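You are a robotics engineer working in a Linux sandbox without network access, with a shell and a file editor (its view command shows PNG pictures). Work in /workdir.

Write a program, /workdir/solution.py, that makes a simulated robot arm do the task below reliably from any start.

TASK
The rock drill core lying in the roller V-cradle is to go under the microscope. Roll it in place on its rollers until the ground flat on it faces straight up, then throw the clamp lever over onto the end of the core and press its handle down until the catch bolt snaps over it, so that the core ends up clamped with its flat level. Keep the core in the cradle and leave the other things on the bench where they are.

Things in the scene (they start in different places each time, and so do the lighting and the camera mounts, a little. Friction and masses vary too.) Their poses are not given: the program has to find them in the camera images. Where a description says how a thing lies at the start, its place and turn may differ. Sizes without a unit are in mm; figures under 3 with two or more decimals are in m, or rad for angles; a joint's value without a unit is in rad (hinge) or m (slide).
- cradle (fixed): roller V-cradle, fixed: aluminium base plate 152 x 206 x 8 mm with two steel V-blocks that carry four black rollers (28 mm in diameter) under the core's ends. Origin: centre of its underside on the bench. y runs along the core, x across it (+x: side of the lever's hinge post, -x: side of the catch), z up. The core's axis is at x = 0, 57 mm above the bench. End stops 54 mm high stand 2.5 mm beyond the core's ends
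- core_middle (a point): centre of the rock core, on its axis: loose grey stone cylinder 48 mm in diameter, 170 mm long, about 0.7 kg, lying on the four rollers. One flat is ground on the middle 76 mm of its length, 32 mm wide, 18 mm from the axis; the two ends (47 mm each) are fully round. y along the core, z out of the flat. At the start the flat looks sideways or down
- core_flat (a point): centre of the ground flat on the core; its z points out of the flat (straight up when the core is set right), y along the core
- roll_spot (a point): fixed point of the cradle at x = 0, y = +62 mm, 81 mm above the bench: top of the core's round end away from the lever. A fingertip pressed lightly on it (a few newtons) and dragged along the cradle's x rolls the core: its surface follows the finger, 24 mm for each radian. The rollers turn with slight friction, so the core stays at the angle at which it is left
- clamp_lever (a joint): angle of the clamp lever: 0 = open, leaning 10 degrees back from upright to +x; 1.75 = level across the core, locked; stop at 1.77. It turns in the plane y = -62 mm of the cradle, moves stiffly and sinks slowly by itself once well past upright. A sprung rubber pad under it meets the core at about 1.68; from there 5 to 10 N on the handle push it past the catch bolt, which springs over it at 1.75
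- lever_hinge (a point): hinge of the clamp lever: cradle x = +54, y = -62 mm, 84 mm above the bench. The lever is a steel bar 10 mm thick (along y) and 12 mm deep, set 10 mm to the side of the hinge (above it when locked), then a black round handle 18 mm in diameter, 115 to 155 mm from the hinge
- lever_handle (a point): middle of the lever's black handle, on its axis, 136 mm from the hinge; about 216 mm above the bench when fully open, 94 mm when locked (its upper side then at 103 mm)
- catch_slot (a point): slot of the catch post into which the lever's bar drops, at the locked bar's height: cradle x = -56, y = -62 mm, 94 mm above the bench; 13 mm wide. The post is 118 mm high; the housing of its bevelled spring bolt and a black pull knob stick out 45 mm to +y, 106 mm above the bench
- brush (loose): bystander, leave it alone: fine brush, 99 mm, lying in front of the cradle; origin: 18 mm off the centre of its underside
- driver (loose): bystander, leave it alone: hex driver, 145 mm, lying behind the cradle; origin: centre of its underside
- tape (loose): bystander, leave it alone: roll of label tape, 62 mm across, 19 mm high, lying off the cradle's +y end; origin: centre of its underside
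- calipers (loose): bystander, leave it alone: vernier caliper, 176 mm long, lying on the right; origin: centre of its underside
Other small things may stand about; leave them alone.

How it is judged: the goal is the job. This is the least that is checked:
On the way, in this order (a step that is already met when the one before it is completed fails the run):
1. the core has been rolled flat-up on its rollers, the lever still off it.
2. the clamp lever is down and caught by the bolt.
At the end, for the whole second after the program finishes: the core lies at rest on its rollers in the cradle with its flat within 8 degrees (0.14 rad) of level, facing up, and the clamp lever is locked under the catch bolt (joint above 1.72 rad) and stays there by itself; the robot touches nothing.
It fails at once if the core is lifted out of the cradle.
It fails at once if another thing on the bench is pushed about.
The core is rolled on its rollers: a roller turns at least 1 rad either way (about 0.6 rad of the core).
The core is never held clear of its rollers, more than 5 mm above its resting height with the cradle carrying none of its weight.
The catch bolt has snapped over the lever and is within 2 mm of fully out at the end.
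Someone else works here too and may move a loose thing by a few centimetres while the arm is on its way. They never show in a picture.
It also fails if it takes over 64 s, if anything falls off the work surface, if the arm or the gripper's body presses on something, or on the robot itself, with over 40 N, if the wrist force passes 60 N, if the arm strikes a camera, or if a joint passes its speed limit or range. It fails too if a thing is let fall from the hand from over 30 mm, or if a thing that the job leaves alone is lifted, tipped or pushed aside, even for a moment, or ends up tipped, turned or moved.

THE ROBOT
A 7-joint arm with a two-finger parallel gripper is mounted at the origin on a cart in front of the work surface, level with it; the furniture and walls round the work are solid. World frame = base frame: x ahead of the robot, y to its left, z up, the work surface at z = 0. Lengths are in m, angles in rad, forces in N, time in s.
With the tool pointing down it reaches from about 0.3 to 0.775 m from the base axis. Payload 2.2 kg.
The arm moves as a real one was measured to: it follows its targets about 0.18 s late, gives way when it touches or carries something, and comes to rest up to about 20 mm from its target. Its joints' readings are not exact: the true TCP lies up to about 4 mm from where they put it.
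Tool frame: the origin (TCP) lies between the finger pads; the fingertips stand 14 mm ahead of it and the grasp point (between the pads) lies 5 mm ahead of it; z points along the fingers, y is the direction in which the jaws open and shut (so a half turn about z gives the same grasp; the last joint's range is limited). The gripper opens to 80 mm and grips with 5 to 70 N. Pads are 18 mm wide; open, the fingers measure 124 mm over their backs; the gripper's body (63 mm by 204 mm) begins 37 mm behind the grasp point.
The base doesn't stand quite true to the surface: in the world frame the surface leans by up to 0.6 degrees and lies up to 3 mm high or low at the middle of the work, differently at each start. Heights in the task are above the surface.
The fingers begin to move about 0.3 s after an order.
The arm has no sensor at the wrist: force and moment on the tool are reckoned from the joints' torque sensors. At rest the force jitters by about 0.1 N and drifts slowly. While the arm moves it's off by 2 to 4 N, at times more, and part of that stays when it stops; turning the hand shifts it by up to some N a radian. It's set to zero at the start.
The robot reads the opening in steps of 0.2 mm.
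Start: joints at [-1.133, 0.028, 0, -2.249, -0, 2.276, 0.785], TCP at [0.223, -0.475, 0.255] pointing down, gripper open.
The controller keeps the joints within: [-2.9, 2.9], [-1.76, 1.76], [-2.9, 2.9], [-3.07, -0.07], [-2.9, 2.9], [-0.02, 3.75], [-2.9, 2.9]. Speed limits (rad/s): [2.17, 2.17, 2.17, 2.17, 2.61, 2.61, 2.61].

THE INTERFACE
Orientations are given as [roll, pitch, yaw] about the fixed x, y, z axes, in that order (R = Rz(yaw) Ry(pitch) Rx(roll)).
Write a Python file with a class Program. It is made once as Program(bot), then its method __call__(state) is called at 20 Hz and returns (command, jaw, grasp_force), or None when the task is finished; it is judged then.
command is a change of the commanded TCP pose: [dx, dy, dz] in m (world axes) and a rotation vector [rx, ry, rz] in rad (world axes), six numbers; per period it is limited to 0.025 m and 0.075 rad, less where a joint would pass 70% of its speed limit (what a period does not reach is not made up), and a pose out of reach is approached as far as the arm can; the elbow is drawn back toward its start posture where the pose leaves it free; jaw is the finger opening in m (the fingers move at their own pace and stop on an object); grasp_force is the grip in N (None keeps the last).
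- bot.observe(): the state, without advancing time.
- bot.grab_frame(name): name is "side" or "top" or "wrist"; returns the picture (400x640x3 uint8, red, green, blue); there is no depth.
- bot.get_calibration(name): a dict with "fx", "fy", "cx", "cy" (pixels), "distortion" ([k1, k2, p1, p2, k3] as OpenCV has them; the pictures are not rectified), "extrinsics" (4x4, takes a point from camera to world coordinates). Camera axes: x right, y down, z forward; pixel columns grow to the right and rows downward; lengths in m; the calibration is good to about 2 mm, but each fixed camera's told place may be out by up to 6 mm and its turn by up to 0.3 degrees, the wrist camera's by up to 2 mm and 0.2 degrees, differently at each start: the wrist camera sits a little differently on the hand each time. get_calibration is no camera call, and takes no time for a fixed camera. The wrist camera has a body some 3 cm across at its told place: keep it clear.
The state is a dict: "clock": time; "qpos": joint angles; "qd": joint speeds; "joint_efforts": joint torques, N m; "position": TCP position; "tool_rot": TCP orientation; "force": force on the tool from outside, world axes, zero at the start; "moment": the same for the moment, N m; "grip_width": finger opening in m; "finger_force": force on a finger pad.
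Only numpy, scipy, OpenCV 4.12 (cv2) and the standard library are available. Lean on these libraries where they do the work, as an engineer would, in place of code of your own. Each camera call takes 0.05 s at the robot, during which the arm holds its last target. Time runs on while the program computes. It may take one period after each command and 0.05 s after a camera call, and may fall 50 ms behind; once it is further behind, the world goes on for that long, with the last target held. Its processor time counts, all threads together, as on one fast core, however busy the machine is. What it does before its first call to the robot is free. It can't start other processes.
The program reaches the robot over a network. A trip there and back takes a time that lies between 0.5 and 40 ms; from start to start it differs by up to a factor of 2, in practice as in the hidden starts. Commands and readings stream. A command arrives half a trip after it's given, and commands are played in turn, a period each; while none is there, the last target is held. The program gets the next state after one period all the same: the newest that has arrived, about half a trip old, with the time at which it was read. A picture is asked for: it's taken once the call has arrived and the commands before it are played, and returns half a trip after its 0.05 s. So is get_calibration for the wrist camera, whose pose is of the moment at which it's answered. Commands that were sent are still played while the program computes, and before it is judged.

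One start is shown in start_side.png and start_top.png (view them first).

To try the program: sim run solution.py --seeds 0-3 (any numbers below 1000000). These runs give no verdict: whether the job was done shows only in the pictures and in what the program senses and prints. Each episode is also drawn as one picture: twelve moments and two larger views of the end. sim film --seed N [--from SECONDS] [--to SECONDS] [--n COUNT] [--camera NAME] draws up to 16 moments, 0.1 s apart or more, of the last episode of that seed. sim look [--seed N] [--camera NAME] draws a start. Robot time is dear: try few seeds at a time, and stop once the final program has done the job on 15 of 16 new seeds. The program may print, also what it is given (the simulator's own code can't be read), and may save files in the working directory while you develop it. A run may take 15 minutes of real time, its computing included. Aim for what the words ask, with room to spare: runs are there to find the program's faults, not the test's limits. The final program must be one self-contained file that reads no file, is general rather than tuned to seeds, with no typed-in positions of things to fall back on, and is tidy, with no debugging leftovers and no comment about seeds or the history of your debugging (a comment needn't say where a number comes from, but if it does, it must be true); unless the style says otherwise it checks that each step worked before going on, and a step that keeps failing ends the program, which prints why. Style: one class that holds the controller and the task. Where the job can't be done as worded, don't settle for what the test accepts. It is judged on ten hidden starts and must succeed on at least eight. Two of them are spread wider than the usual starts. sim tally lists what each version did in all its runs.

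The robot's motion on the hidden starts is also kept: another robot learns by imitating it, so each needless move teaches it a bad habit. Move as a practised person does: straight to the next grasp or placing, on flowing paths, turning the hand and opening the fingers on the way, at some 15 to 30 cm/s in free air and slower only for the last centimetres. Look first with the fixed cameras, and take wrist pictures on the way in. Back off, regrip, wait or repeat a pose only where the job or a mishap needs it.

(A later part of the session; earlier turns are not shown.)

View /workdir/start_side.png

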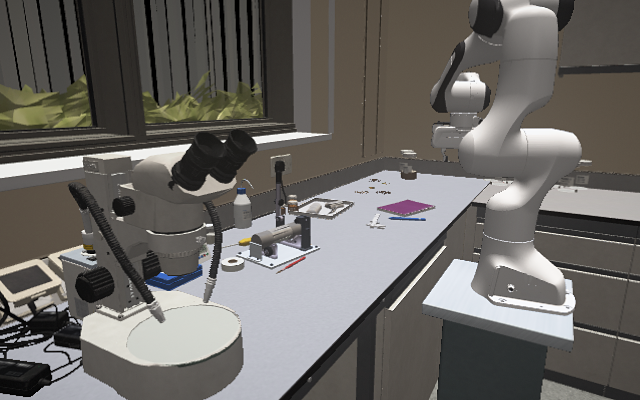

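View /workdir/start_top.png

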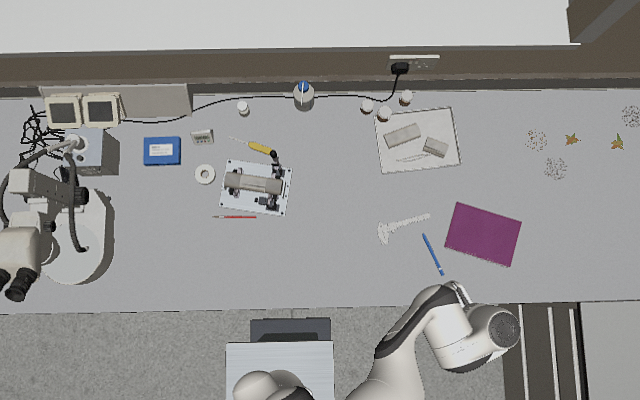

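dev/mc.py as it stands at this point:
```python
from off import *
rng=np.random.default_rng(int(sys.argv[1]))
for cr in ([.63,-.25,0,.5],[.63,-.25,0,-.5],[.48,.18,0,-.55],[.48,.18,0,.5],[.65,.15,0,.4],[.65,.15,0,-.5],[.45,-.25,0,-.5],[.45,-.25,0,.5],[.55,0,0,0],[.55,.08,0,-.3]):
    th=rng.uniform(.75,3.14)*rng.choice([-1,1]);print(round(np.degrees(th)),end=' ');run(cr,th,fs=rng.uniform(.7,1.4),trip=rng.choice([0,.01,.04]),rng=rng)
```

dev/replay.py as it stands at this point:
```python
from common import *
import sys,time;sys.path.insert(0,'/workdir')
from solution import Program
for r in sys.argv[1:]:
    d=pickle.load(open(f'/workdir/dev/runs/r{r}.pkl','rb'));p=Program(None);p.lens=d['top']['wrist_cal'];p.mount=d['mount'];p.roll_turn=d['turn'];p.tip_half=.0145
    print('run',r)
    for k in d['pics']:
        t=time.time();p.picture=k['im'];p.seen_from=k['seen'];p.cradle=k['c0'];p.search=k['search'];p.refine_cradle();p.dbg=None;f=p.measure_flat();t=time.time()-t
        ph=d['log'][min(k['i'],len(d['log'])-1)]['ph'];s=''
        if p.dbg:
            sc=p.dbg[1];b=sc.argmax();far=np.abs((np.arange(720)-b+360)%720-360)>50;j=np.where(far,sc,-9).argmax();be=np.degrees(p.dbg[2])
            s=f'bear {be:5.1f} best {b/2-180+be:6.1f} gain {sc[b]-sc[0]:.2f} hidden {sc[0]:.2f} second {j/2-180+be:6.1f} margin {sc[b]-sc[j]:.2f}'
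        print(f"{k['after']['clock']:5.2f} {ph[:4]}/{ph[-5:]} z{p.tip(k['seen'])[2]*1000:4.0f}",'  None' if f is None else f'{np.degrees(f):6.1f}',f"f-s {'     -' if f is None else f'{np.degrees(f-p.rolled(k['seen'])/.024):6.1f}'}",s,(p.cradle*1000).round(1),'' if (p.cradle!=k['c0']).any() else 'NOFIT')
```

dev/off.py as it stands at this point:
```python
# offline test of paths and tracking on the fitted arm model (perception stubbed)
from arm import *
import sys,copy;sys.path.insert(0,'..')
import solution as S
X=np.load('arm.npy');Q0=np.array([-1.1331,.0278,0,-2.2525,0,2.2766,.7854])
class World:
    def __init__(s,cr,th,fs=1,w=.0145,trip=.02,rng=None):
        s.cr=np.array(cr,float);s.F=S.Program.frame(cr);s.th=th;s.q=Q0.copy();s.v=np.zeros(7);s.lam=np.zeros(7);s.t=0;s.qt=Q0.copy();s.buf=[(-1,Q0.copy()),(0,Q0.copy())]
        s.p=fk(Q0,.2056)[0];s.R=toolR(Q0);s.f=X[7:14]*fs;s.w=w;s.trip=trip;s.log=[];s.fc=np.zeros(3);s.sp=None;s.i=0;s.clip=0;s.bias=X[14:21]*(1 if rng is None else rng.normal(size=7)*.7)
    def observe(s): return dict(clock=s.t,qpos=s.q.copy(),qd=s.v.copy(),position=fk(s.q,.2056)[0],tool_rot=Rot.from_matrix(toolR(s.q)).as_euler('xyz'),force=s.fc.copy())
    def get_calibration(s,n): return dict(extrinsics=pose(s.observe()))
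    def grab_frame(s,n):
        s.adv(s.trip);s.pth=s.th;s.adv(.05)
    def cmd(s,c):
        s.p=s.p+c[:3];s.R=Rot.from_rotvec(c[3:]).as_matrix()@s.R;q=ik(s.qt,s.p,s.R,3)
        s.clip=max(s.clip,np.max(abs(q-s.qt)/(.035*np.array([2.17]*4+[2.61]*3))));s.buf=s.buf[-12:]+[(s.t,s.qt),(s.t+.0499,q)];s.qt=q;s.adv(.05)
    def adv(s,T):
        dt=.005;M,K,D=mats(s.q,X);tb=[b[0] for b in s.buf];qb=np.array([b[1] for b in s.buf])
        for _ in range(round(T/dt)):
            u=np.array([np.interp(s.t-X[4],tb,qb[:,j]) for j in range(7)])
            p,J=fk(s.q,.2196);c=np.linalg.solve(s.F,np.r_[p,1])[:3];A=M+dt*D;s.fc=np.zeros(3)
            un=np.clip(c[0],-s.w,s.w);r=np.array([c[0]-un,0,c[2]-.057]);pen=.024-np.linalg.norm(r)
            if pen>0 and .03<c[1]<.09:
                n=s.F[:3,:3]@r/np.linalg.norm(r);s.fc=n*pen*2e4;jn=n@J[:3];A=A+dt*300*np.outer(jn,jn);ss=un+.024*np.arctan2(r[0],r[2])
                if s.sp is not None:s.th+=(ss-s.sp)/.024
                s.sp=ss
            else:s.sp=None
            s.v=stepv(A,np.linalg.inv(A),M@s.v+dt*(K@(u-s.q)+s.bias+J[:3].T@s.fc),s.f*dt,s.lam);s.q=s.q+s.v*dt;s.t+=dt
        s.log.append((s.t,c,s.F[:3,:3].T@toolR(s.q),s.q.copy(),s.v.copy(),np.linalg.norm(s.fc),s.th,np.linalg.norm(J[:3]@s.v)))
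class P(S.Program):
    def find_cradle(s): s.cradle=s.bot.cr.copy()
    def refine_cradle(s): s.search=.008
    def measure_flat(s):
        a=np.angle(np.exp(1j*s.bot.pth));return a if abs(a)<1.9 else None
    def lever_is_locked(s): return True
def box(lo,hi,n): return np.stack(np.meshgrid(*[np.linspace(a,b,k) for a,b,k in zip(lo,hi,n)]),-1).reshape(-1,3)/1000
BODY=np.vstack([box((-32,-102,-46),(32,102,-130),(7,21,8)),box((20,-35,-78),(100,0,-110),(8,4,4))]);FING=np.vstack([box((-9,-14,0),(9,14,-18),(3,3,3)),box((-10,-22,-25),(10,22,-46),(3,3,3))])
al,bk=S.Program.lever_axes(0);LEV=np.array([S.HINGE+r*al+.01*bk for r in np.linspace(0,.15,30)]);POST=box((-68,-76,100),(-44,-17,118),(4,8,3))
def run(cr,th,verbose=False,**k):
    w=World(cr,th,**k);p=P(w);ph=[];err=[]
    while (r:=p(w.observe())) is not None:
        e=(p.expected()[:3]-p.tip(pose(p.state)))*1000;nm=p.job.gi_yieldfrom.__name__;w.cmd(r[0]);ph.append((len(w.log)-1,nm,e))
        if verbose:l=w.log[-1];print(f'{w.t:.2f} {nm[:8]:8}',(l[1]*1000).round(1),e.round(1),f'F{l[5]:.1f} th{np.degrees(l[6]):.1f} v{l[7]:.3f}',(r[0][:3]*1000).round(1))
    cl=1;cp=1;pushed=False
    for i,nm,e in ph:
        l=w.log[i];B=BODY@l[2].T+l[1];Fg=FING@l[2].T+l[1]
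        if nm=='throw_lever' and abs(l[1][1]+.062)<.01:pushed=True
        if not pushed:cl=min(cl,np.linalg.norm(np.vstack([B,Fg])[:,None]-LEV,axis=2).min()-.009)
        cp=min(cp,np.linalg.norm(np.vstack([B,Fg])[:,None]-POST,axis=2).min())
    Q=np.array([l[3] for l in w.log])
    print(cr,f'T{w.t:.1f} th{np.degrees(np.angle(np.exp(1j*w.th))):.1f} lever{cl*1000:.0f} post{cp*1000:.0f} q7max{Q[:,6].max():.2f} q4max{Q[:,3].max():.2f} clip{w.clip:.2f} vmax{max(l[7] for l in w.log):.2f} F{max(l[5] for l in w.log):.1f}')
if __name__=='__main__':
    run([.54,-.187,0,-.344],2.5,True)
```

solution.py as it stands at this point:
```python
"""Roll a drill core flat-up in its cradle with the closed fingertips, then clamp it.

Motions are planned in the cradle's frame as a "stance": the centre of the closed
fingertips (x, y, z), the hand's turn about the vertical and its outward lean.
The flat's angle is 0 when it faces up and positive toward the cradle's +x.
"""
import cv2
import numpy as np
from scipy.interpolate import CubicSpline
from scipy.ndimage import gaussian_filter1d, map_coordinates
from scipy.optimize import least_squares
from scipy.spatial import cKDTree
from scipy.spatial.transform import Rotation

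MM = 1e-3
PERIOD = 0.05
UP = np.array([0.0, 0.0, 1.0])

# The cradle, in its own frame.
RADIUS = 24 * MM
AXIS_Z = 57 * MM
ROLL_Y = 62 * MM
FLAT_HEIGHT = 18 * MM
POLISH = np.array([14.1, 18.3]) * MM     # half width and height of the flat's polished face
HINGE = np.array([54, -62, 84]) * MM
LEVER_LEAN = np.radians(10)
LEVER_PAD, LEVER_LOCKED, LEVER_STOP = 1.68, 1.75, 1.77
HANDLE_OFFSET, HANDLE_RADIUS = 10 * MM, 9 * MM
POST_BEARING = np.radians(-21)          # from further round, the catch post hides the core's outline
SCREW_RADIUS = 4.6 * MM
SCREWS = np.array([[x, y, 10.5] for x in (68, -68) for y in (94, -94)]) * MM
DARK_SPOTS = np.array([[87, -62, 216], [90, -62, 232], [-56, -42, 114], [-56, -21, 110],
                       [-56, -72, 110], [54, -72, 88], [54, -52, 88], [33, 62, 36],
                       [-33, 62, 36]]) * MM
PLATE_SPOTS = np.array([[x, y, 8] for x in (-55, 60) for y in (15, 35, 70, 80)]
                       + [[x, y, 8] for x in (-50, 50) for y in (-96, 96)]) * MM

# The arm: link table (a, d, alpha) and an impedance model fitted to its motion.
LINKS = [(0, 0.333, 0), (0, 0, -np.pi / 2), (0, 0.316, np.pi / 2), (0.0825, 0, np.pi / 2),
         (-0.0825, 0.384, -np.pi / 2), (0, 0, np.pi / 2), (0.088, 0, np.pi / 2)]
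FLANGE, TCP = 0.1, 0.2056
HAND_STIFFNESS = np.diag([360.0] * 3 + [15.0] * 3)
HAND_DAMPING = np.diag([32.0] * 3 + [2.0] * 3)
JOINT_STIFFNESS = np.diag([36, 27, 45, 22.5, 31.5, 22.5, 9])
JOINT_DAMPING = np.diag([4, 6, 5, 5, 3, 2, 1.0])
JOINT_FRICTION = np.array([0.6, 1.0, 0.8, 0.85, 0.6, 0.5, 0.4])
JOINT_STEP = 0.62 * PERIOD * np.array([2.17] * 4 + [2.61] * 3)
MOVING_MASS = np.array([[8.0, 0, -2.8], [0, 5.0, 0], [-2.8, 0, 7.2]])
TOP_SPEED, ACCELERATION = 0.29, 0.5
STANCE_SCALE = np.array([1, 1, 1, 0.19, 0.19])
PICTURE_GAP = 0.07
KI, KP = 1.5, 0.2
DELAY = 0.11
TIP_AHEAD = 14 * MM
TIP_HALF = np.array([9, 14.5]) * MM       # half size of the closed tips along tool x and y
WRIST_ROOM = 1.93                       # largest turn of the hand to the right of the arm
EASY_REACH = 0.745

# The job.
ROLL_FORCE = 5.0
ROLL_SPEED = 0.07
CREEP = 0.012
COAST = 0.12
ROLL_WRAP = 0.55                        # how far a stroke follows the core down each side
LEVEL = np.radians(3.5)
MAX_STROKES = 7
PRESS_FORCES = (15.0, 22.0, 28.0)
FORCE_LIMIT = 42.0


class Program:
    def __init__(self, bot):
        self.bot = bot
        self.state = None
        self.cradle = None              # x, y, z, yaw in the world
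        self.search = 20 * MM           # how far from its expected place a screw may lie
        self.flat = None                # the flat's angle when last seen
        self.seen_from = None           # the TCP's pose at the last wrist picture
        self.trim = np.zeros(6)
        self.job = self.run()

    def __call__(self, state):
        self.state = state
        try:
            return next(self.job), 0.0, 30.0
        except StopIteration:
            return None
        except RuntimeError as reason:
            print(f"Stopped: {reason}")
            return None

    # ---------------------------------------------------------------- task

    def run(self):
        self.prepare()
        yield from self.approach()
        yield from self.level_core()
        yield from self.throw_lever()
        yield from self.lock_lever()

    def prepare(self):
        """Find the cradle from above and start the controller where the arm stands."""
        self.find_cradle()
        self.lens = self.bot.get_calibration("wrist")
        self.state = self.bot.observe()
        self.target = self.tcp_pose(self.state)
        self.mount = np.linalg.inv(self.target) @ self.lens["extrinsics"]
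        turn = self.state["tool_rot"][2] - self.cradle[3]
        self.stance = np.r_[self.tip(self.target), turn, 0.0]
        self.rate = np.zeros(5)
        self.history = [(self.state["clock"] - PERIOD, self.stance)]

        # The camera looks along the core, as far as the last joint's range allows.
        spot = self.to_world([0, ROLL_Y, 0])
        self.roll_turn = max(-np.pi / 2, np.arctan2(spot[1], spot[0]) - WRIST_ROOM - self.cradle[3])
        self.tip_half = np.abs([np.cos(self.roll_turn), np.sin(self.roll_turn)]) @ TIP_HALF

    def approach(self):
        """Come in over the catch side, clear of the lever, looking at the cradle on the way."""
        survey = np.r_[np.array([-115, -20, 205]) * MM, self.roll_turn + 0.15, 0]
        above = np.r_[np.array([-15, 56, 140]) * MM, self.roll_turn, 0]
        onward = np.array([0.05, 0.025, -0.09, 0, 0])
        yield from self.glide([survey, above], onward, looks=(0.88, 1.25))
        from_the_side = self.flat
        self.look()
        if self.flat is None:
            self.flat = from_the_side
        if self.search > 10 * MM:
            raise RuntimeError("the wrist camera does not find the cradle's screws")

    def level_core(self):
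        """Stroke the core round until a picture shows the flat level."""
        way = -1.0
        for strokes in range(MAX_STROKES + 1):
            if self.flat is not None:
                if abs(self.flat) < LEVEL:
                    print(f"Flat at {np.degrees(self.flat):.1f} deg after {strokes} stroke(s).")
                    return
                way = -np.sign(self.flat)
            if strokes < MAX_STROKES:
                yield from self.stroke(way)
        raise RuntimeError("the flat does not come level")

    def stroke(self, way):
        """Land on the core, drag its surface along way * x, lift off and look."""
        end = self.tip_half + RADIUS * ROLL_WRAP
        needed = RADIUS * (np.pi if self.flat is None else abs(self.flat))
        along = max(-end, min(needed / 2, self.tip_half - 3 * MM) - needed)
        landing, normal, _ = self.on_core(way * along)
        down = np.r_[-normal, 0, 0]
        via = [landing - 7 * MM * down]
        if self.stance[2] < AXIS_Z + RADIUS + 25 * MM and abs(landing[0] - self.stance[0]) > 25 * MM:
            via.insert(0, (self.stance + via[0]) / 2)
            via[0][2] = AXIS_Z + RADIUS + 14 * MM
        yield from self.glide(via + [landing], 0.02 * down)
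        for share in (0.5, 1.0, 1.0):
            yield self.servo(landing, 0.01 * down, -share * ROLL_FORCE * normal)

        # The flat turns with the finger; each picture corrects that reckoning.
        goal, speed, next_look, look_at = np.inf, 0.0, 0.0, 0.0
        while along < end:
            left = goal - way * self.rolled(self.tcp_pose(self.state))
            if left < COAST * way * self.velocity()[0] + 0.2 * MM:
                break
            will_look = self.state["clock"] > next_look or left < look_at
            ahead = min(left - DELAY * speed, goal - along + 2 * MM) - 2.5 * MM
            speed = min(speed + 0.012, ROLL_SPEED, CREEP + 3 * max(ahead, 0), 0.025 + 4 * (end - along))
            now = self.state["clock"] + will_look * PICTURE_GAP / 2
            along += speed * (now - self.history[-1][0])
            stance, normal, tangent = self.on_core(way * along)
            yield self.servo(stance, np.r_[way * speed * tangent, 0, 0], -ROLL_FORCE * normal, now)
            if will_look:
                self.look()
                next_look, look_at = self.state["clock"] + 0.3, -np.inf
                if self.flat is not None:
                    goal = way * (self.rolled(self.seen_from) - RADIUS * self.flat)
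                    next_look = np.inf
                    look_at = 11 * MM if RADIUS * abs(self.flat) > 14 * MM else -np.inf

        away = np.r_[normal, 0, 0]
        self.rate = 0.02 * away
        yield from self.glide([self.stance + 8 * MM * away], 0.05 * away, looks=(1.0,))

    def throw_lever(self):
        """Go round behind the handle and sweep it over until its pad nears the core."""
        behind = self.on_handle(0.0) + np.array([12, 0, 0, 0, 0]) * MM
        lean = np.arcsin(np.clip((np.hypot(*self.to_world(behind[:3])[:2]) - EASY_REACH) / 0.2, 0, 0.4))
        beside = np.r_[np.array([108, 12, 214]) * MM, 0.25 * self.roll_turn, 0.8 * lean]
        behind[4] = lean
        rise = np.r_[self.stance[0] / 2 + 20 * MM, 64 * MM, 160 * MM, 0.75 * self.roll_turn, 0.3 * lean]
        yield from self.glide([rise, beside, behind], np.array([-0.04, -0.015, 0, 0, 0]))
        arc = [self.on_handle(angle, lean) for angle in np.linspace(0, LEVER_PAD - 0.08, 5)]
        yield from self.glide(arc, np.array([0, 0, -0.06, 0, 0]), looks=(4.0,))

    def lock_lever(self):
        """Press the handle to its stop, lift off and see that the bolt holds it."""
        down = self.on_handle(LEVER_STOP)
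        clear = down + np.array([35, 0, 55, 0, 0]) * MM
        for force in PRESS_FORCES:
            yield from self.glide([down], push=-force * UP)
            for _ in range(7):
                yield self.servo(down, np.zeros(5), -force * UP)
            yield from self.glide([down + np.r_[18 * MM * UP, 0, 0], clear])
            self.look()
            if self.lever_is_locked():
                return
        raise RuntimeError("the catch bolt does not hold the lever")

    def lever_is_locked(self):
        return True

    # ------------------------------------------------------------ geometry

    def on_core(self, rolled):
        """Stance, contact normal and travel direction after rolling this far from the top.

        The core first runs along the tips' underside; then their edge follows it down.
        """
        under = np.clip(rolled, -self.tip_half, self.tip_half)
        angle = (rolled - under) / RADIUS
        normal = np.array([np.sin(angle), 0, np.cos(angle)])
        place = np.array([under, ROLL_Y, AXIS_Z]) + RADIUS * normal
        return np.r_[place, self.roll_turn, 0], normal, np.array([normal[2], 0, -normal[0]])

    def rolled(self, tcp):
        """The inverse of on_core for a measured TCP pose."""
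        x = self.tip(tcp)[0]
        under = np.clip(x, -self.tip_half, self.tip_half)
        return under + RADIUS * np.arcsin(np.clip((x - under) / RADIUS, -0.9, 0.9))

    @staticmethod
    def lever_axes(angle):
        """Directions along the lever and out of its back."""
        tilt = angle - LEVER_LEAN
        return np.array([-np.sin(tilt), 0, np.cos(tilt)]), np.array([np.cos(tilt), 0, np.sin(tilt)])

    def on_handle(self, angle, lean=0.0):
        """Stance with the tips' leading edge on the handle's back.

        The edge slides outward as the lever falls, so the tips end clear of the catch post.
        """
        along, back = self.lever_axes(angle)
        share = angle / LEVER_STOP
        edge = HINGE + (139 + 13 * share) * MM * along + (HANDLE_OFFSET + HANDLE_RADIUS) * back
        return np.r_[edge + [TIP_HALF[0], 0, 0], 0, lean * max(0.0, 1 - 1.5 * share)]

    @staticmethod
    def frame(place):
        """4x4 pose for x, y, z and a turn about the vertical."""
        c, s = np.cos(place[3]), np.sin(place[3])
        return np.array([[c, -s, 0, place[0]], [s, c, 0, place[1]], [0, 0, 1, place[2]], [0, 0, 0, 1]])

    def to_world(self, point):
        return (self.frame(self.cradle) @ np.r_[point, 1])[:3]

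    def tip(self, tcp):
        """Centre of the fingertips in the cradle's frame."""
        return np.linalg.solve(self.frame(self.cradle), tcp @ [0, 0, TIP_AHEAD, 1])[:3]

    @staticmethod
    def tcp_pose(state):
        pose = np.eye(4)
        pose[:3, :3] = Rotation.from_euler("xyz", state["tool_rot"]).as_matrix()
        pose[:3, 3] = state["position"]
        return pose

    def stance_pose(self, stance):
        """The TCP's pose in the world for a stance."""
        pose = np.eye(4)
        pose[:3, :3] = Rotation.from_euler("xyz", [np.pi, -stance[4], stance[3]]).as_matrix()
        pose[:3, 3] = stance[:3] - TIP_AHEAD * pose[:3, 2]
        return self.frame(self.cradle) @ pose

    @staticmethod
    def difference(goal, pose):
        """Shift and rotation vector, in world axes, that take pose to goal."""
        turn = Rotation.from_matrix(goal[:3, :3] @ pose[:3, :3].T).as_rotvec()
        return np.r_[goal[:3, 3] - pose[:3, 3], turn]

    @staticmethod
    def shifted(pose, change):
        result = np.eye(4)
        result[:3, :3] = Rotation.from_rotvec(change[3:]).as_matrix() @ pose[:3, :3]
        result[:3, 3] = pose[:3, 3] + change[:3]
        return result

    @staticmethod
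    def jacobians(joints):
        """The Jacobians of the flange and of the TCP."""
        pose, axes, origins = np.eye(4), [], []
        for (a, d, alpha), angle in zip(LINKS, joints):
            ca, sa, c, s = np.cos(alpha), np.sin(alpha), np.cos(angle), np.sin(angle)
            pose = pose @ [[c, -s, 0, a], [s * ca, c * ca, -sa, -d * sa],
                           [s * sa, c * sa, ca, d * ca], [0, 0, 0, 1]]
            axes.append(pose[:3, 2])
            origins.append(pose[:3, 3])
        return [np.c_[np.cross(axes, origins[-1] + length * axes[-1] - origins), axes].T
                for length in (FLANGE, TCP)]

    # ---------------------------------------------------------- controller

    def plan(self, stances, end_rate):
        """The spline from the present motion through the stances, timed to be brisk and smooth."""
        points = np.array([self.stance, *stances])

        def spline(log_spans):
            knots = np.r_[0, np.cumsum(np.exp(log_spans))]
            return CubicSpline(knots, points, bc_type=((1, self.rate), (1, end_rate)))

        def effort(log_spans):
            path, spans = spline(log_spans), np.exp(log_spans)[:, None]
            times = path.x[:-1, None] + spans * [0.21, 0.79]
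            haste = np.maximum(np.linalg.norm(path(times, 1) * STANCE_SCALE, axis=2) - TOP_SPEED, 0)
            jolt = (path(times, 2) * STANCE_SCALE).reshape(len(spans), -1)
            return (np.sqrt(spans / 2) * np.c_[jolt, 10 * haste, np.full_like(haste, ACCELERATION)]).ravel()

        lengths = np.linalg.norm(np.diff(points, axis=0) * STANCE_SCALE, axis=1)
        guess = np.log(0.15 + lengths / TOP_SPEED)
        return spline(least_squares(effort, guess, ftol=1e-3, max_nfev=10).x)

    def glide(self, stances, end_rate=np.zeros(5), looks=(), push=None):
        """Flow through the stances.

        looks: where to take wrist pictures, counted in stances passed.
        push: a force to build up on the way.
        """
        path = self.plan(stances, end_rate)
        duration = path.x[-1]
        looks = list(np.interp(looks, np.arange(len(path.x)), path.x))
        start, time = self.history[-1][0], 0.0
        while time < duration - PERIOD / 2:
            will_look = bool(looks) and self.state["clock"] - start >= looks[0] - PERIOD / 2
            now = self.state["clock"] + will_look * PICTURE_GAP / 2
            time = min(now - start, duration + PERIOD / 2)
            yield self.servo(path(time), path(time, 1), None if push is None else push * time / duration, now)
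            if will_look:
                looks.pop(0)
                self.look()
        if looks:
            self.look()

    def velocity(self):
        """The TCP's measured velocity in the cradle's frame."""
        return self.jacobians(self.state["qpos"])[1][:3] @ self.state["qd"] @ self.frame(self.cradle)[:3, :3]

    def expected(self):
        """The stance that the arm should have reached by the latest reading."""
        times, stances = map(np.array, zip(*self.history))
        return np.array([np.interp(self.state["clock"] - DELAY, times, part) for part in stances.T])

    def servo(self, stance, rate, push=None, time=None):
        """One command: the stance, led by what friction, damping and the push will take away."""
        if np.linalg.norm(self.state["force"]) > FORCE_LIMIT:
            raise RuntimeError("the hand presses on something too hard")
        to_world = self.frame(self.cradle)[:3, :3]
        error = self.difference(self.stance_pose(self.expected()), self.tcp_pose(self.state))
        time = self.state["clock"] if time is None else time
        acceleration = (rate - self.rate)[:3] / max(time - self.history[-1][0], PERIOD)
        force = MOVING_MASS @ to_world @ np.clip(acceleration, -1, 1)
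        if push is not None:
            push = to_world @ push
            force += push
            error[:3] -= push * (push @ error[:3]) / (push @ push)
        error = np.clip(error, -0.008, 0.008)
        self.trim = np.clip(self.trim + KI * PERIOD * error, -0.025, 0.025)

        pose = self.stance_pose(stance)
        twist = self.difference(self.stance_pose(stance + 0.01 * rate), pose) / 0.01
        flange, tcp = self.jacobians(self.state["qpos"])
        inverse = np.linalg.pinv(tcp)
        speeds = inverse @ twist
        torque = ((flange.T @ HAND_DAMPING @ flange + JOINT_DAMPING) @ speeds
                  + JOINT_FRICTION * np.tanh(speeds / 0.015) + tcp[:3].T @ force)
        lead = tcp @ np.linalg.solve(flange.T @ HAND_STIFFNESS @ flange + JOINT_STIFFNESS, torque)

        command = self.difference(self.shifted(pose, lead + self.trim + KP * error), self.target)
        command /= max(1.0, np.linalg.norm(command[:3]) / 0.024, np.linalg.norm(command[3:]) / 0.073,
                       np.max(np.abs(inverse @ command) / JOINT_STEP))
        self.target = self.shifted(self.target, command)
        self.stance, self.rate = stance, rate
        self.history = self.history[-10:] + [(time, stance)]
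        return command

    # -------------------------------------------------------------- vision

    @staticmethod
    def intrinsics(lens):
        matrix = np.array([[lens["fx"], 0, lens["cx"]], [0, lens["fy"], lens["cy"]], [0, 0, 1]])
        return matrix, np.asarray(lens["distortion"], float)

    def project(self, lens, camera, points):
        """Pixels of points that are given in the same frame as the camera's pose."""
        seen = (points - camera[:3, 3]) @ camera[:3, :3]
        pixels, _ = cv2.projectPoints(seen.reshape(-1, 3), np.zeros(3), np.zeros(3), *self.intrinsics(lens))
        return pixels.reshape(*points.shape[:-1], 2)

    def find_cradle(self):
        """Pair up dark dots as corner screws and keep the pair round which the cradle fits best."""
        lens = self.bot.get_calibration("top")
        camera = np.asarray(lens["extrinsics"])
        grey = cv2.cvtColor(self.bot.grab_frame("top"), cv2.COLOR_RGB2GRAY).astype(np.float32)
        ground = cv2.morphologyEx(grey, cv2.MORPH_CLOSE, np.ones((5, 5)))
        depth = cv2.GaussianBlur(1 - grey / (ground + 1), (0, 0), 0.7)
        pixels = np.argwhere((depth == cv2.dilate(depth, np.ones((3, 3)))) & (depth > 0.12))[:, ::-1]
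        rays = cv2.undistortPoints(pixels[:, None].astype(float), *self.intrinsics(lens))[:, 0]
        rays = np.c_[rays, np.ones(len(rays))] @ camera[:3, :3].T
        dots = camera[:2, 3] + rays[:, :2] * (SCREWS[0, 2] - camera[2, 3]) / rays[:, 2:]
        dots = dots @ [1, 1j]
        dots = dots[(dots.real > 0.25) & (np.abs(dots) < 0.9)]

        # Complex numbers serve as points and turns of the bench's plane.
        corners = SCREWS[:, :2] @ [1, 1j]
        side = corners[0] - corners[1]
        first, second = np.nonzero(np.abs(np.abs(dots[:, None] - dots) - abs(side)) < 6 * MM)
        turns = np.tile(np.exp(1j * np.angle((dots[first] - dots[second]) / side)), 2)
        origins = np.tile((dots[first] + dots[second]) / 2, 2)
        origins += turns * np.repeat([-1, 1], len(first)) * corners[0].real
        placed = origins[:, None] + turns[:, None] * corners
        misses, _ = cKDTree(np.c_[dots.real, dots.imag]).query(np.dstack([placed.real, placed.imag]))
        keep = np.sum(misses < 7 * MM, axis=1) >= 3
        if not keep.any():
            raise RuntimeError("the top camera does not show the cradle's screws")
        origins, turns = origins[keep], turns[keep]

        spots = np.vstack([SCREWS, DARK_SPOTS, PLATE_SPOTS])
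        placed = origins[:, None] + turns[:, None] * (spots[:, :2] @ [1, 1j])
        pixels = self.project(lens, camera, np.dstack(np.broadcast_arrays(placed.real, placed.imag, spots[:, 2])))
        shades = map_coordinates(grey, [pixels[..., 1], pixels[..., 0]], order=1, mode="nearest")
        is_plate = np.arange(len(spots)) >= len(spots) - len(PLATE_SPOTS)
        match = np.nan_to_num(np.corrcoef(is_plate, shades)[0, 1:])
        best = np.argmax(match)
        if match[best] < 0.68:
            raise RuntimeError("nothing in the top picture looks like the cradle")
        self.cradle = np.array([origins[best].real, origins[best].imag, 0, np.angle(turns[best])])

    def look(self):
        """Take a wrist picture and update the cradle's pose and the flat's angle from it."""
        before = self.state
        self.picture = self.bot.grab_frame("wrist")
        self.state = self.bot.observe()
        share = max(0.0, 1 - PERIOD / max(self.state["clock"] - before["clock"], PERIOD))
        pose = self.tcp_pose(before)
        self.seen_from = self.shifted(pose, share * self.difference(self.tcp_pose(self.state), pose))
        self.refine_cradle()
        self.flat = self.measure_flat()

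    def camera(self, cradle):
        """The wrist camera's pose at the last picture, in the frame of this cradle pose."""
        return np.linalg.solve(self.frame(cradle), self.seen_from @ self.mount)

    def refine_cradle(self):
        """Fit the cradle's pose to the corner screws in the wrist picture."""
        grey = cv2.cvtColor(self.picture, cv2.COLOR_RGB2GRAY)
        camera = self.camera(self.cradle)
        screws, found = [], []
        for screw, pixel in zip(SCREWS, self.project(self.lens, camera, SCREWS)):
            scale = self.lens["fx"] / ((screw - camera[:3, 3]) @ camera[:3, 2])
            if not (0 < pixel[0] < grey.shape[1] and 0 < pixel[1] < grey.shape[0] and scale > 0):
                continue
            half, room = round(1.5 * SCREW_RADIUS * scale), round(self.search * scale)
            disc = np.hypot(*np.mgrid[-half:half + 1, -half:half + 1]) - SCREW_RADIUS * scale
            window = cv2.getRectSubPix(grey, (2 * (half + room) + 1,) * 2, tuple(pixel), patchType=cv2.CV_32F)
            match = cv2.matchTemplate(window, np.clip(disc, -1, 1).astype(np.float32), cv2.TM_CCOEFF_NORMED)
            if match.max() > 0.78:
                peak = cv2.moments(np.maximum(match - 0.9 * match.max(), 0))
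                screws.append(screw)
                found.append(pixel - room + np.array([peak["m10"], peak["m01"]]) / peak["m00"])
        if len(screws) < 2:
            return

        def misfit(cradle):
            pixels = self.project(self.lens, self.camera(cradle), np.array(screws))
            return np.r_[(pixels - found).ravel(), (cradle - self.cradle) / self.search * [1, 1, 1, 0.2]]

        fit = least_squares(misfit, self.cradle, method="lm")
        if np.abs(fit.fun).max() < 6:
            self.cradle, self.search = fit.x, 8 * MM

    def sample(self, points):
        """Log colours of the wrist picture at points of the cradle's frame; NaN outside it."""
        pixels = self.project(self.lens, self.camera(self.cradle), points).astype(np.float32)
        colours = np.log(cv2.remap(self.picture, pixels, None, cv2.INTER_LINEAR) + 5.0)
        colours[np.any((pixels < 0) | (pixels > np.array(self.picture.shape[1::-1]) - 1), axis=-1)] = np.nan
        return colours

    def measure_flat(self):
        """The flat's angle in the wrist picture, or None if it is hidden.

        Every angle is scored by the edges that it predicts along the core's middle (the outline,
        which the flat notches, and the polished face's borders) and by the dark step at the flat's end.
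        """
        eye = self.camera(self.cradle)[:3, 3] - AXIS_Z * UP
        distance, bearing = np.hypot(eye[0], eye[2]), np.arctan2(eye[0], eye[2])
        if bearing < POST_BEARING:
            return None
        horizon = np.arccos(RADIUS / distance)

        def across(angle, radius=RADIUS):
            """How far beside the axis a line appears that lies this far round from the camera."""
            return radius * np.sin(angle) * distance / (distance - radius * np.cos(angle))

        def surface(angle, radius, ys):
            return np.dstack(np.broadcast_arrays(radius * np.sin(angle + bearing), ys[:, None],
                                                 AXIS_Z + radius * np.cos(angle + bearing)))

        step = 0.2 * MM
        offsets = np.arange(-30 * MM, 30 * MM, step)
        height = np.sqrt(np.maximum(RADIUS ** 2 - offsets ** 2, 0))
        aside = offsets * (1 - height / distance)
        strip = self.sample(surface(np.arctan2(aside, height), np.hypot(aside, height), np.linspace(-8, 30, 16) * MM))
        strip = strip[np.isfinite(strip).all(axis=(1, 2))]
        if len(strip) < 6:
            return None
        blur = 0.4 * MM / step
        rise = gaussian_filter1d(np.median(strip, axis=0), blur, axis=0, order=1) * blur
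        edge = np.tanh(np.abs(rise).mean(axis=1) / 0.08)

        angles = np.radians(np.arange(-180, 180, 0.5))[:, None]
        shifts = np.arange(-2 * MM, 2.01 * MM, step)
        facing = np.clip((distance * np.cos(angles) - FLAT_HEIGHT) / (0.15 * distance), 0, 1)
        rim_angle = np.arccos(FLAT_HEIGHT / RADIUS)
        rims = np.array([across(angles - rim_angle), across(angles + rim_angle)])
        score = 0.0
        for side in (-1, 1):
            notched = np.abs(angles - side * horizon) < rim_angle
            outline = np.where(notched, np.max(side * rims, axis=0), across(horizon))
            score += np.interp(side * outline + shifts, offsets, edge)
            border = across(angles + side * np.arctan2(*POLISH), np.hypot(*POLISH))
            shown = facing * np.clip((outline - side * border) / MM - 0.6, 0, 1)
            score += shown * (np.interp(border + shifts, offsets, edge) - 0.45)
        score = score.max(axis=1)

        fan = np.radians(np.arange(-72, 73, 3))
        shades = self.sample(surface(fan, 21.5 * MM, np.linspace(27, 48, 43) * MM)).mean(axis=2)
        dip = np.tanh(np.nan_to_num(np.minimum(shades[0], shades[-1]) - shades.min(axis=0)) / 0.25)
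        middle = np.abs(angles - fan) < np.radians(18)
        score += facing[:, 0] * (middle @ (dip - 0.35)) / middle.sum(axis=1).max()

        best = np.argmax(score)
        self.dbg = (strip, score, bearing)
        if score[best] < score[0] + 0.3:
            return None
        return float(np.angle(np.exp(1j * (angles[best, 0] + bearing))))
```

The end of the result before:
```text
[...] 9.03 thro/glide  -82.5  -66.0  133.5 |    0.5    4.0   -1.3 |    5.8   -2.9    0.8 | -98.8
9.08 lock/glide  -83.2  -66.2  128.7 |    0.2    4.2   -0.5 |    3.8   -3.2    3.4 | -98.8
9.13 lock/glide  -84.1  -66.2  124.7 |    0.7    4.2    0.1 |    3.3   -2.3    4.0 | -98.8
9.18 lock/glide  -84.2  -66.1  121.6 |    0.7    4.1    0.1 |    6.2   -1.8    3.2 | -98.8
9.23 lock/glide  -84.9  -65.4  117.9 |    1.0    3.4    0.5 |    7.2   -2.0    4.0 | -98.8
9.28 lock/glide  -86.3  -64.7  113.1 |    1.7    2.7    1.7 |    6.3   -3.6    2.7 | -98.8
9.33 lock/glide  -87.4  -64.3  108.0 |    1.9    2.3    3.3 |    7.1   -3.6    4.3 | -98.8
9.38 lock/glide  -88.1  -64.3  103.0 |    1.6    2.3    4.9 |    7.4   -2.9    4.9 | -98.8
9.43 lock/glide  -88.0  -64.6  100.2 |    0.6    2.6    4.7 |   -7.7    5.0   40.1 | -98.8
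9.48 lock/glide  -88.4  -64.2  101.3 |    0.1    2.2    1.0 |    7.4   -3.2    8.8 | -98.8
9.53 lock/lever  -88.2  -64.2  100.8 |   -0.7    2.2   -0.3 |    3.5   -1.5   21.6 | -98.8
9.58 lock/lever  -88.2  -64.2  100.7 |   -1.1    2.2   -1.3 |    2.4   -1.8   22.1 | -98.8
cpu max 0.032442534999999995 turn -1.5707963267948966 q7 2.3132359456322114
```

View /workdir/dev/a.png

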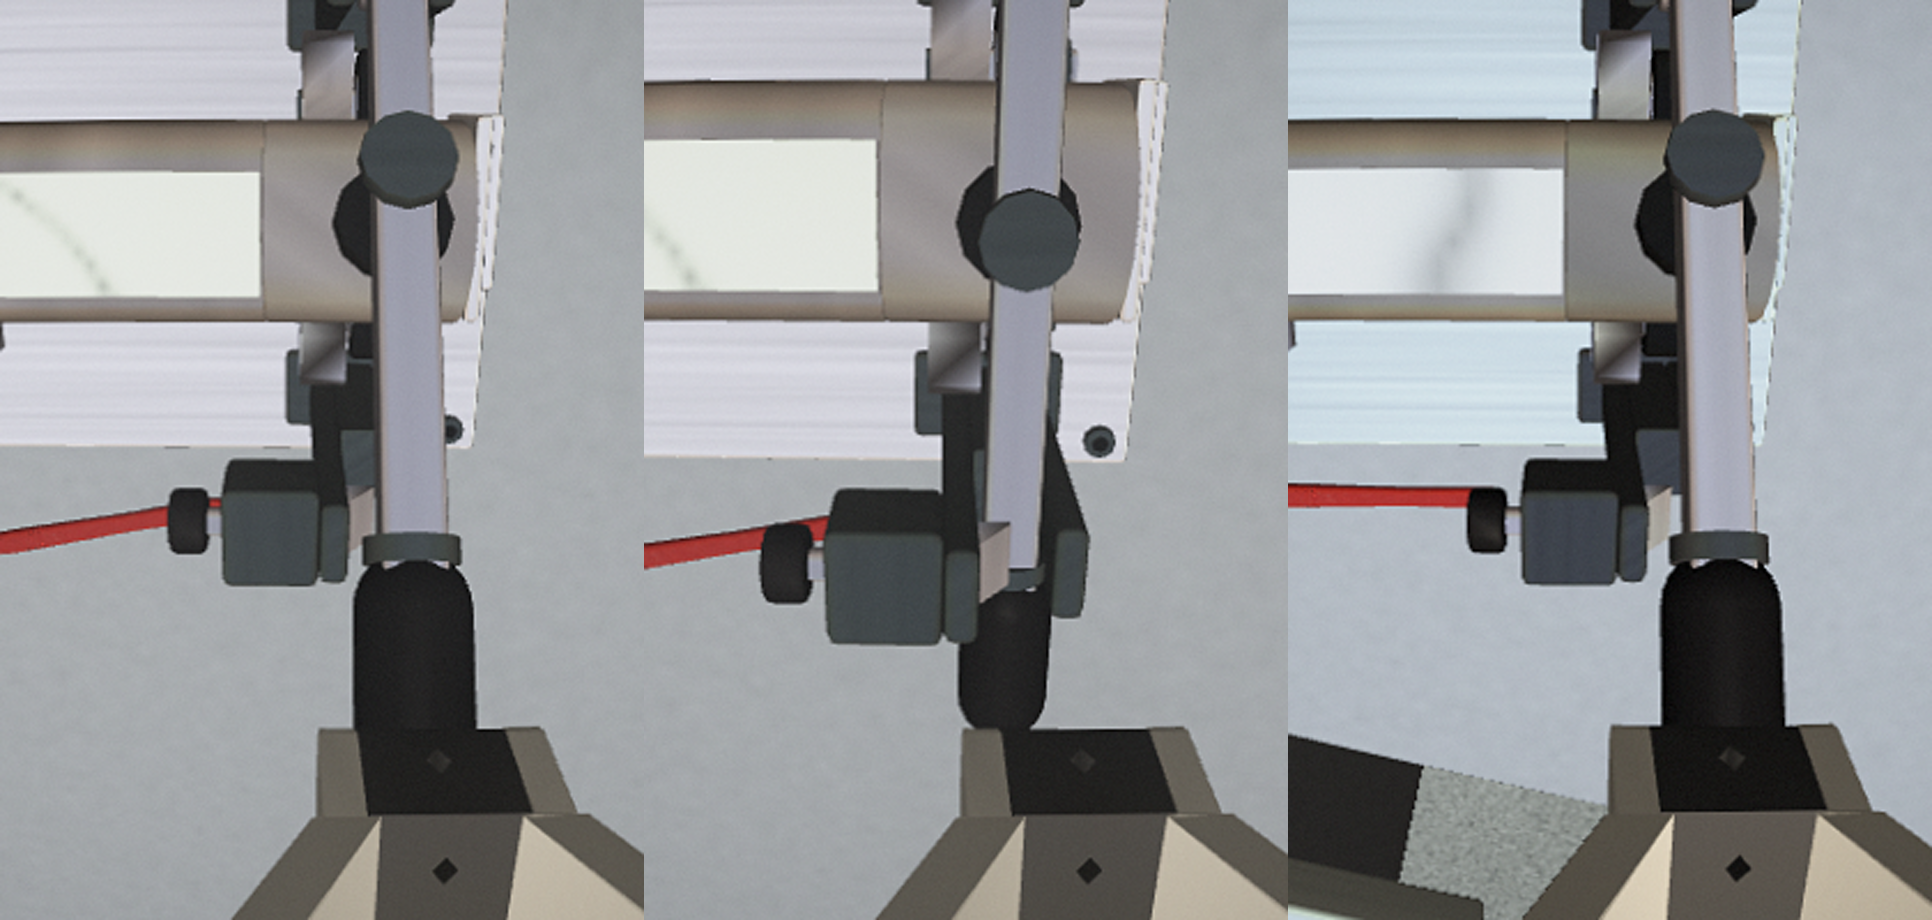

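```bash
cd /workdir; python - <<'E'
s=open('solution.py').read()
def rep(a,b):
    global s
    assert a in s,a
    s=s.replace(a,b)
rep("FLANGE, TCP =","JOINT_ZEROS = np.array([0, 0, -3, -1, 21, -4, -41]) * 1e-3   # true minus read, fitted to wrist pictures\nFLANGE, TCP =")
rep('''    @staticmethod
    def tcp_pose(state):
        pose = np.eye(4)
        pose[:3, :3] = Rotation.from_euler("xyz", state["tool_rot"]).as_matrix()
        pose[:3, 3] = state["position"]
        return pose
''','''    @staticmethod
    def told_pose(state):
        pose = np.eye(4)
        pose[:3, :3] = Rotation.from_euler("xyz", state["tool_rot"]).as_matrix()
        pose[:3, 3] = state["position"]
        return pose

    def tcp_pose(self, state):
        """The TCP's pose, corrected for the joints' zero errors."""
        return self.shifted(self.told_pose(state), self.jacobians(state["qpos"])[1] @ JOINT_ZEROS)
''')
rep('''np.linalg.inv(self.target) @ self.lens["extrinsics"]
        turn = self.state["tool_rot"][2] - self.cradle[3]''','''np.linalg.solve(self.told_pose(self.state), self.lens["extrinsics"])
        turn = np.arctan2(self.target[1, 0], self.target[0, 0]) - self.cradle[3]''')
rep("WRIST_ROOM = 1.93","WRIST_ROOM = 1.90")
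a=s.index('        yield from self.glide([rise');b=s.index('    # ------------------------------------------------------------ geometry')
s=s[:a]+'''        yield from self.glide([rise, beside, behind], np.array([-0.05, -0.015, 0, 0, 0]), pace=BRISK)
        arc = [self.on_handle(angle, lean) for angle in np.linspace(0, LEVER_PAD - 0.05, 5)]
        yield from self.glide(arc, np.r_[-PRESS_SPEED * UP, 0, 0])

    def lock_lever(self):
        """Press the handle to its stop, lift off and see that the bolt holds it."""
        down = self.on_handle(LEVER_STOP)
        above = down + np.r_[18 * MM * UP, 0, 0]
        clear = down + np.array([25, -12, 55, 0, 0]) * MM
        for attempt, force in enumerate(PRESS_FORCES):
            if attempt:
                yield from self.glide([above], np.r_[-PRESS_SPEED * UP, 0, 0])
            steps = round((self.stance[2] - down[2]) / (PRESS_SPEED * PERIOD))
            for step, stance in enumerate(np.linspace(self.stance, down, steps + 1)[1:], 1):
                yield self.servo(stance, np.r_[-PRESS_SPEED * UP, 0, 0], -3.0 * step / steps * UP)
            for push in np.r_[np.arange(4.0, force, 1.5), [force] * 4]:
                yield self.servo(down, np.zeros(5), -push * UP)
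            yield from self.glide([above, clear], pace=BRISK)
            self.look()
            angle = self.measure_lever()
            if angle > LEVER_HELD:
                print(f"Lever locked at {angle:.2f} rad.")
                return
        raise RuntimeError("the catch bolt does not hold the lever")

'''+s[b:]
rep("LEVER_PAD, LEVER_LOCKED, LEVER_STOP = 1.68, 1.75, 1.77","LEVER_PAD, LEVER_HELD, LEVER_STOP = 1.68, 1.72, 1.77\nCOLLAR = np.array([111, 16]) * MM       # where the bar's back meets the handle's dark collar")
rep("PRESS_FORCES = (15.0, 22.0, 28.0)\nFORCE_LIMIT = 42.0","PRESS_SPEED = 0.04\nPRESS_FORCES = (14.0, 20.0, 26.0)\nFORCE_LIMIT = 45.0")
rep("TOP_SPEED, ACCELERATION = 0.29, 0.5","TOP_SPEED = 0.29\nGENTLE, BRISK = 0.5, 0.8")
rep("def plan(self, stances, end_rate):","def plan(self, stances, end_rate, pace):")
rep("np.full_like(haste, ACCELERATION)","np.full_like(haste, pace)")
rep("looks=(), push=None):","looks=(), pace=GENTLE):")
rep("        push: a force to build up on the way.\n","")
rep("self.plan(stances, end_rate)","self.plan(stances, end_rate, pace)")
rep("None if push is None else push * time / duration, now)","time=now)")
rep('''        for side in (-1, 1):
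            notched''','''        borders = [across(angles + side * np.arctan2(*POLISH), np.hypot(*POLISH)) for side in (-1, 1)]
        for side, border in zip((-1, 1), borders):
            notched''')
rep('''            border = across(angles + side * np.arctan2(*POLISH), np.hypot(*POLISH))
''','')
rep('''        score = score.max(axis=1)
''','''        face = np.linspace(borders[0] + 1.5 * MM, borders[1] - 1.5 * MM, 24)
        score -= 2 * (borders[1] - borders[0] > 4 * MM) * np.interp(face + shifts, offsets, edge).mean(axis=0)
        score = score.max(axis=1)
''')
rep("score += facing[:, 0] * (middle @ (dip - 0.35))","score += 2 * facing[:, 0] * (middle @ (dip - 0.45))")
s+='''
    def measure_lever(self):
        """The lever's angle near the catch, from where its light bar ends at the dark collar."""
        angles = np.linspace(1.55, 1.85, 121)
        places = np.array([HINGE + COLLAR @ self.lever_axes(angle) for angle in angles])
        shades = self.sample(places + np.array([[[0, y, 0]] for y in (-1.5, -2.5, -3.5)]) * MM).mean(axis=(0, 2))
        self.dbg2 = shades
        return angles[np.argmax(np.nan_to_num(gaussian_filter1d(shades, 2, order=1)))]
'''
open('solution.py','w').write(s)
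E
cd dev; python - <<'E'
s=open('replay.py').read()
s=s.replace("p.seen_from=k['seen'];p.cradle=k['c0'];p.search=k['search'];","a,b=k['before'],k['after'];A=p.tcp_pose(a);p.seen_from=p.shifted(A,max(0,1-.05/(b['clock']-a['clock']))*p.difference(p.tcp_pose(b),A));c0=p.cradle;")
s=s.replace("    print('run',r)","    p.cradle=d['pics'][0]['c0'];print('run',r,p.cradle*1000)").replace("p.cradle!=k['c0']","p.cradle!=c0").replace("k['seen']","p.seen_from")
s+="    if d['log'][-3]['ph'].startswith('lock'):print('lever',p.measure_lever(),np.exp(p.dbg2[::4]).round())\n"
open('replay.py','w').write(s)
s=open('off.py').read().replace("def lever_is_locked(s): return True","def measure_lever(s): return 1.75\n    def tcp_pose(s,st): return s.told_pose(st)")
s=s.replace("            else:s.sp=None","            else:s.sp=None\n            if c[0]<-.07 and c[1]<-.04 and c[2]<.1003:s.fc=np.array([0,0,(.1003-c[2])*2e4]);A=A+dt*300*np.outer(J[2],J[2])")
open('off.py','w').write(s)
E
python replay.py 0 1 2; sed -i 's/\[0,.01,.04\]/[.005,.01,.04]/' mc.py; python mc.py 0
```

```text
run 0 [ 586.6169 -148.4354    0.     -146.6927]
 1.76 appr/glide z 224   None f-s      -  [ 584.7 -146.7   -1.8 -143.4] 
 2.22 appr/glide z 191   66.2 f-s  164.9 bear -15.3 best   66.2 gain 1.09 hidden 1.13 second   96.2 margin 1.06 [ 586.5 -145.6   -2.8 -145. ] 
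 2.77 leve/glide z 144   73.6 f-s  113.2 bear   0.6 best   73.6 gain 1.92 hidden 1.07 second  -95.4 margin 1.21 [ 585.4 -146.2   -2.6 -137.9] 
 3.82 leve/glide z  78   76.2 f-s   17.0 bear  20.7 best   76.2 gain 1.65 hidden 1.82 second  -86.3 margin 1.49 [ 585.1 -145.7   -2.5 -137.6] 
 4.03 leve/glide z  80   73.3 f-s   16.5 bear  19.8 best   73.3 gain 1.56 hidden 1.94 second  128.8 margin 1.52 [ 585.6 -145.5   -1.9 -136.6] 
 5.03 leve/glide z  79   73.2 f-s   76.6 bear   8.2 best   73.2 gain 2.26 hidden 1.02 second  -86.8 margin 1.32 [ 585.4 -146.    -2.3 -136.5] 
 5.22 leve/glide z  80   73.0 f-s   77.0 bear   8.5 best   73.0 gain 2.21 hidden 1.08 second  104.5 margin 1.31 [ 585.7 -146.1   -2.  -136.2] 
 6.23 leve/glide z  78   74.9 f-s   18.4 bear  20.4 best   74.9 gain 1.59 hidden 1.89 second  -86.6 margin 1.50 [ 585.2 -145.8   -2.4 -137.1] 
 6.43 leve/glide z  80   71.5 f-s   17.6 bear  19.5 best   71.5 gain 1.52 hidden 1.97 second  -92.0 margin 1.51 [ 585.5 -145.9   -2.1 -136.8] 
 7.09 leve/troke z  79   72.6 f-s   17.3 bear  20.1 best   72.6 gain 1.53 hidden 1.96 second  129.1 margin 1.51 [ 585.2 -145.8   -2.4 -137.2] 
 7.54 leve/troke z  80   35.2 f-s   18.9 bear  12.2 best   35.2 gain 2.15 hidden 1.97 second   72.2 margin 1.63 [ 585.3 -146.    -2.2 -136.9] 
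 8.34 leve/glide z  83   -4.4 f-s   21.2 bear   4.1 best   -4.4 gain 2.13 hidden 2.00 second  -29.9 margin 1.67 [ 585.6 -146.2   -1.9 -136.4] 
 9.10 leve/troke z  79   -2.5 f-s    5.2 bear   8.0 best   -2.5 gain 2.14 hidden 2.00 second  -28.5 margin 1.65 [ 585.5 -146.1   -2.1 -136.1] 
 9.60 leve/glide z  82    4.6 f-s    2.8 bear   9.6 best    4.6 gain 2.15 hidden 1.99 second   32.6 margin 1.79 [ 585.6 -146.1   -2.  -136.3] 
10.25 leve/troke z  79    5.4 f-s    0.3 bear  10.4 best    5.4 gain 2.15 hidden 1.99 second  -20.1 margin 1.81 [ 585.5 -146.1   -2.1 -136.4] 
11.01 leve/glide z  84   -4.7 f-s    3.8 bear   7.3 best   -4.7 gain 2.13 hidden 2.00 second  -30.2 margin 1.56 [ 585.6 -146.2   -1.9 -136.6] 
11.66 leve/troke z  79   -3.6 f-s    1.0 bear   8.4 best   -3.6 gain 2.14 hidden 2.00 second  -29.1 margin 1.57 [ 585.4 -146.1   -2.2 -136.4] 
12.27 / z  82    3.6 f-s   -1.3 bear  10.1 best    3.6 gain 2.15 hidden 1.99 second  -21.9 margin 1.78 [ 585.8 -146.2   -1.5 -135.6] 
run 1 [584.2991 -41.363    0.     222.1405]
 1.96 appr/glide z 224   None f-s      -  [586.9 -47.1  -0.8 219.1] 
 2.42 appr/glide z 191  -64.0 f-s   34.8 bear -15.5 best  -64.0 gain 1.62 hidden 1.58 second -127.0 margin 1.27 [586.8 -47.3  -0.7 219.8] 
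 2.97 leve/glide z 147  -55.6 f-s  -12.8 bear   0.4 best  -55.6 gain 1.32 hidden 0.79 second  -82.6 margin 0.41 [586.3 -47.5  -0.6 215.4] 
 3.83 leve/troke z  81  -81.7 f-s  -49.8 bear   2.3 best  -81.7 gain 0.80 hidden 0.83 second  -50.7 margin 0.09 [586.  -47.4  -0.5 214.6] 
 4.38 leve/troke z  82  -19.4 f-s  -29.0 bear  11.1 best  -19.4 gain 1.54 hidden 1.02 second    6.6 margin 0.45 [586.  -47.5  -0.4 214.7] 
 4.98 thro/glide z  83    2.7 f-s  -30.3 bear  15.2 best    2.7 gain 2.04 hidden 1.22 second  -88.8 margin 1.43 [586.4 -47.5   0.4 215.3] 
 8.63 thro/glide z 184    0.9 f-s   99.7 bear   8.4 best    0.9 gain 2.03 hidden 1.90 second   28.9 margin 1.68 [588.3 -48.9   0.3 219.5] 
10.94 / z 152    1.7 f-s  100.5 bear   8.2 best    1.7 gain 2.07 hidden 1.92 second   30.2 margin 1.67 [588.4 -48.6   0.1 219.6] 
lever 1.74 [ 37.  38.  37.  36.  37.  37.  36.  37.  57.  90.  76.  70.  75.  75.  76.  76.  76.  71.  59.  99. 174. 169. 168. 167. 167. 168. 168. 168. 167. 168. 167.]
run 2 [458.7785 -71.2021   0.     266.6435]
 1.66 appr/glide z 222   None f-s      -  [456.  -76.3  -2.2 260.6] 
 2.07 appr/glide z 192 -120.5 f-s  -21.7 bear -17.0 best -120.5 gain 0.95 hidden 1.03 second  -84.5 margin 0.17 [455.9 -75.6  -2.5 261.6] 
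 2.62 leve/glide z 144   None f-s      - bear  -0.4 best  -82.9 gain 0.03 hidden 1.99 second -116.4 margin 0.02 [455.4 -75.6  -2.  262.2] 
 3.58 leve/troke z  77   None f-s      - bear  -1.8 best  -76.8 gain 0.13 hidden 1.97 second -111.3 margin 0.11 [455.2 -75.5  -2.1 262.4] 
 4.03 leve/troke z  81  -56.5 f-s  -31.1 bear   4.5 best  -56.5 gain 1.04 hidden 1.03 second  -92.5 margin 0.09 [455.3 -75.6  -2.  262.8] 
 4.38 leve/glide z  82  -48.9 f-s  -72.1 bear  13.6 best  -48.9 gain 2.01 hidden 1.02 second  -10.9 margin 1.36 [455.5 -75.7  -1.5 262.3] 
 5.23 leve/troke z  81  -49.6 f-s  -30.2 bear   4.9 best  -49.6 gain 2.15 hidden 1.11 second  -23.1 margin 1.26 [455.1 -75.7  -2.  262.3] 
 5.74 leve/troke z  81  -22.7 f-s  -30.6 bear  11.3 best  -22.7 gain 1.50 hidden 1.75 second  -48.2 margin 0.80 [455.5 -75.7  -1.9 262.2] 
 6.29 thro/glide z  83    1.9 f-s  -31.8 bear  15.4 best    1.9 gain 2.10 hidden 1.96 second   32.9 margin 1.69 [455.4 -75.8  -1.8 262.4] 
 9.94 thro/glide z 184   12.5 f-s  111.2 bear   9.0 best   12.5 gain 2.03 hidden 0.46 second  -86.0 margin 1.06 [455.4 -75.8  -1.8 262.4] NOFIT
lever 1.75 [ 32.  38.  47.  57.  53.  49.  49.  47.  47.  45.  43.  42.  42.  42.  42.  42.  42.  47.  50.  59.  87. 137. 181. 187. 183. 183. 183. 180. 179. 178. 177.]
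130 Flat at -0.2 deg after 1 stroke(s).
Lever locked at 1.75 rad.
[0.63, -0.25, 0, 0.5] T11.0 th-0.2 lever14 post10 q7max1.70 q4max-1.08 clip0.94 vmax0.28 F14.5
155 Flat at -1.9 deg after 1 stroke(s).
Lever locked at 1.75 rad.
[0.63, -0.25, 0, -0.5] T10.6 th-1.9 lever12 post9 q7max2.75 q4max-1.16 clip1.00 vmax0.29 F12.5
-47 Flat at 0.2 deg after 1 stroke(s).
Lever locked at 1.75 rad.
[0.48, 0.18, 0, -0.55] T11.2 th0.2 lever14 post6 q7max2.27 q4max-1.99 clip1.24 vmax0.35 F18.2
137 Flat at -1.5 deg after 1 stroke(s).
Lever locked at 1.75 rad.
[0.48, 0.18, 0, 0.5] T12.0 th-1.5 lever18 post6 q7max2.75 q4max-1.76 clip1.34 vmax0.32 F19.7
-121 Flat at -1.2 deg after 2 stroke(s).
Lever locked at 1.75 rad.
[0.65, 0.15, 0, 0.4] T14.2 th-1.2 lever13 post10 q7max2.57 q4max-1.21 clip0.91 vmax0.32 F12.8
-151 Flat at -0.3 deg after 2 stroke(s).
Lever locked at 1.75 rad.
[0.65, 0.15, 0, -0.5] T13.9 th-0.3 lever20 post7 q7max3.05 q4max-1.11 clip0.97 vmax0.36 F12.6
98 Flat at -0.1 deg after 1 stroke(s).
Lever locked at 1.75 rad.
[0.45, -0.25, 0, -0.5] T10.6 th-0.1 lever16 post7 q7max2.71 q4max-1.79 clip0.95 vmax0.23 F18.0
129 Flat at -1.0 deg after 1 stroke(s).
Lever locked at 1.75 rad.
[0.45, -0.25, 0, 0.5] T10.3 th-1.0 lever17 post11 q7max1.64 q4max-1.83 clip0.92 vmax0.27 F14.7
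-115 Flat at -1.4 deg after 2 stroke(s).
Lever locked at 1.75 rad.
[0.55, 0, 0, 0] T13.7 th-1.4 lever18 post9 q7max2.81 q4max-1.61 clip1.07 vmax0.32 F16.1
-45 Flat at 1.3 deg after 1 stroke(s).
Lever locked at 1.75 rad.
[0.55, 0.08, 0, -0.3] T11.0 th1.3 lever18 post9 q7max3.11 q4max-1.69 clip1.17 vmax0.33 F14.6
```

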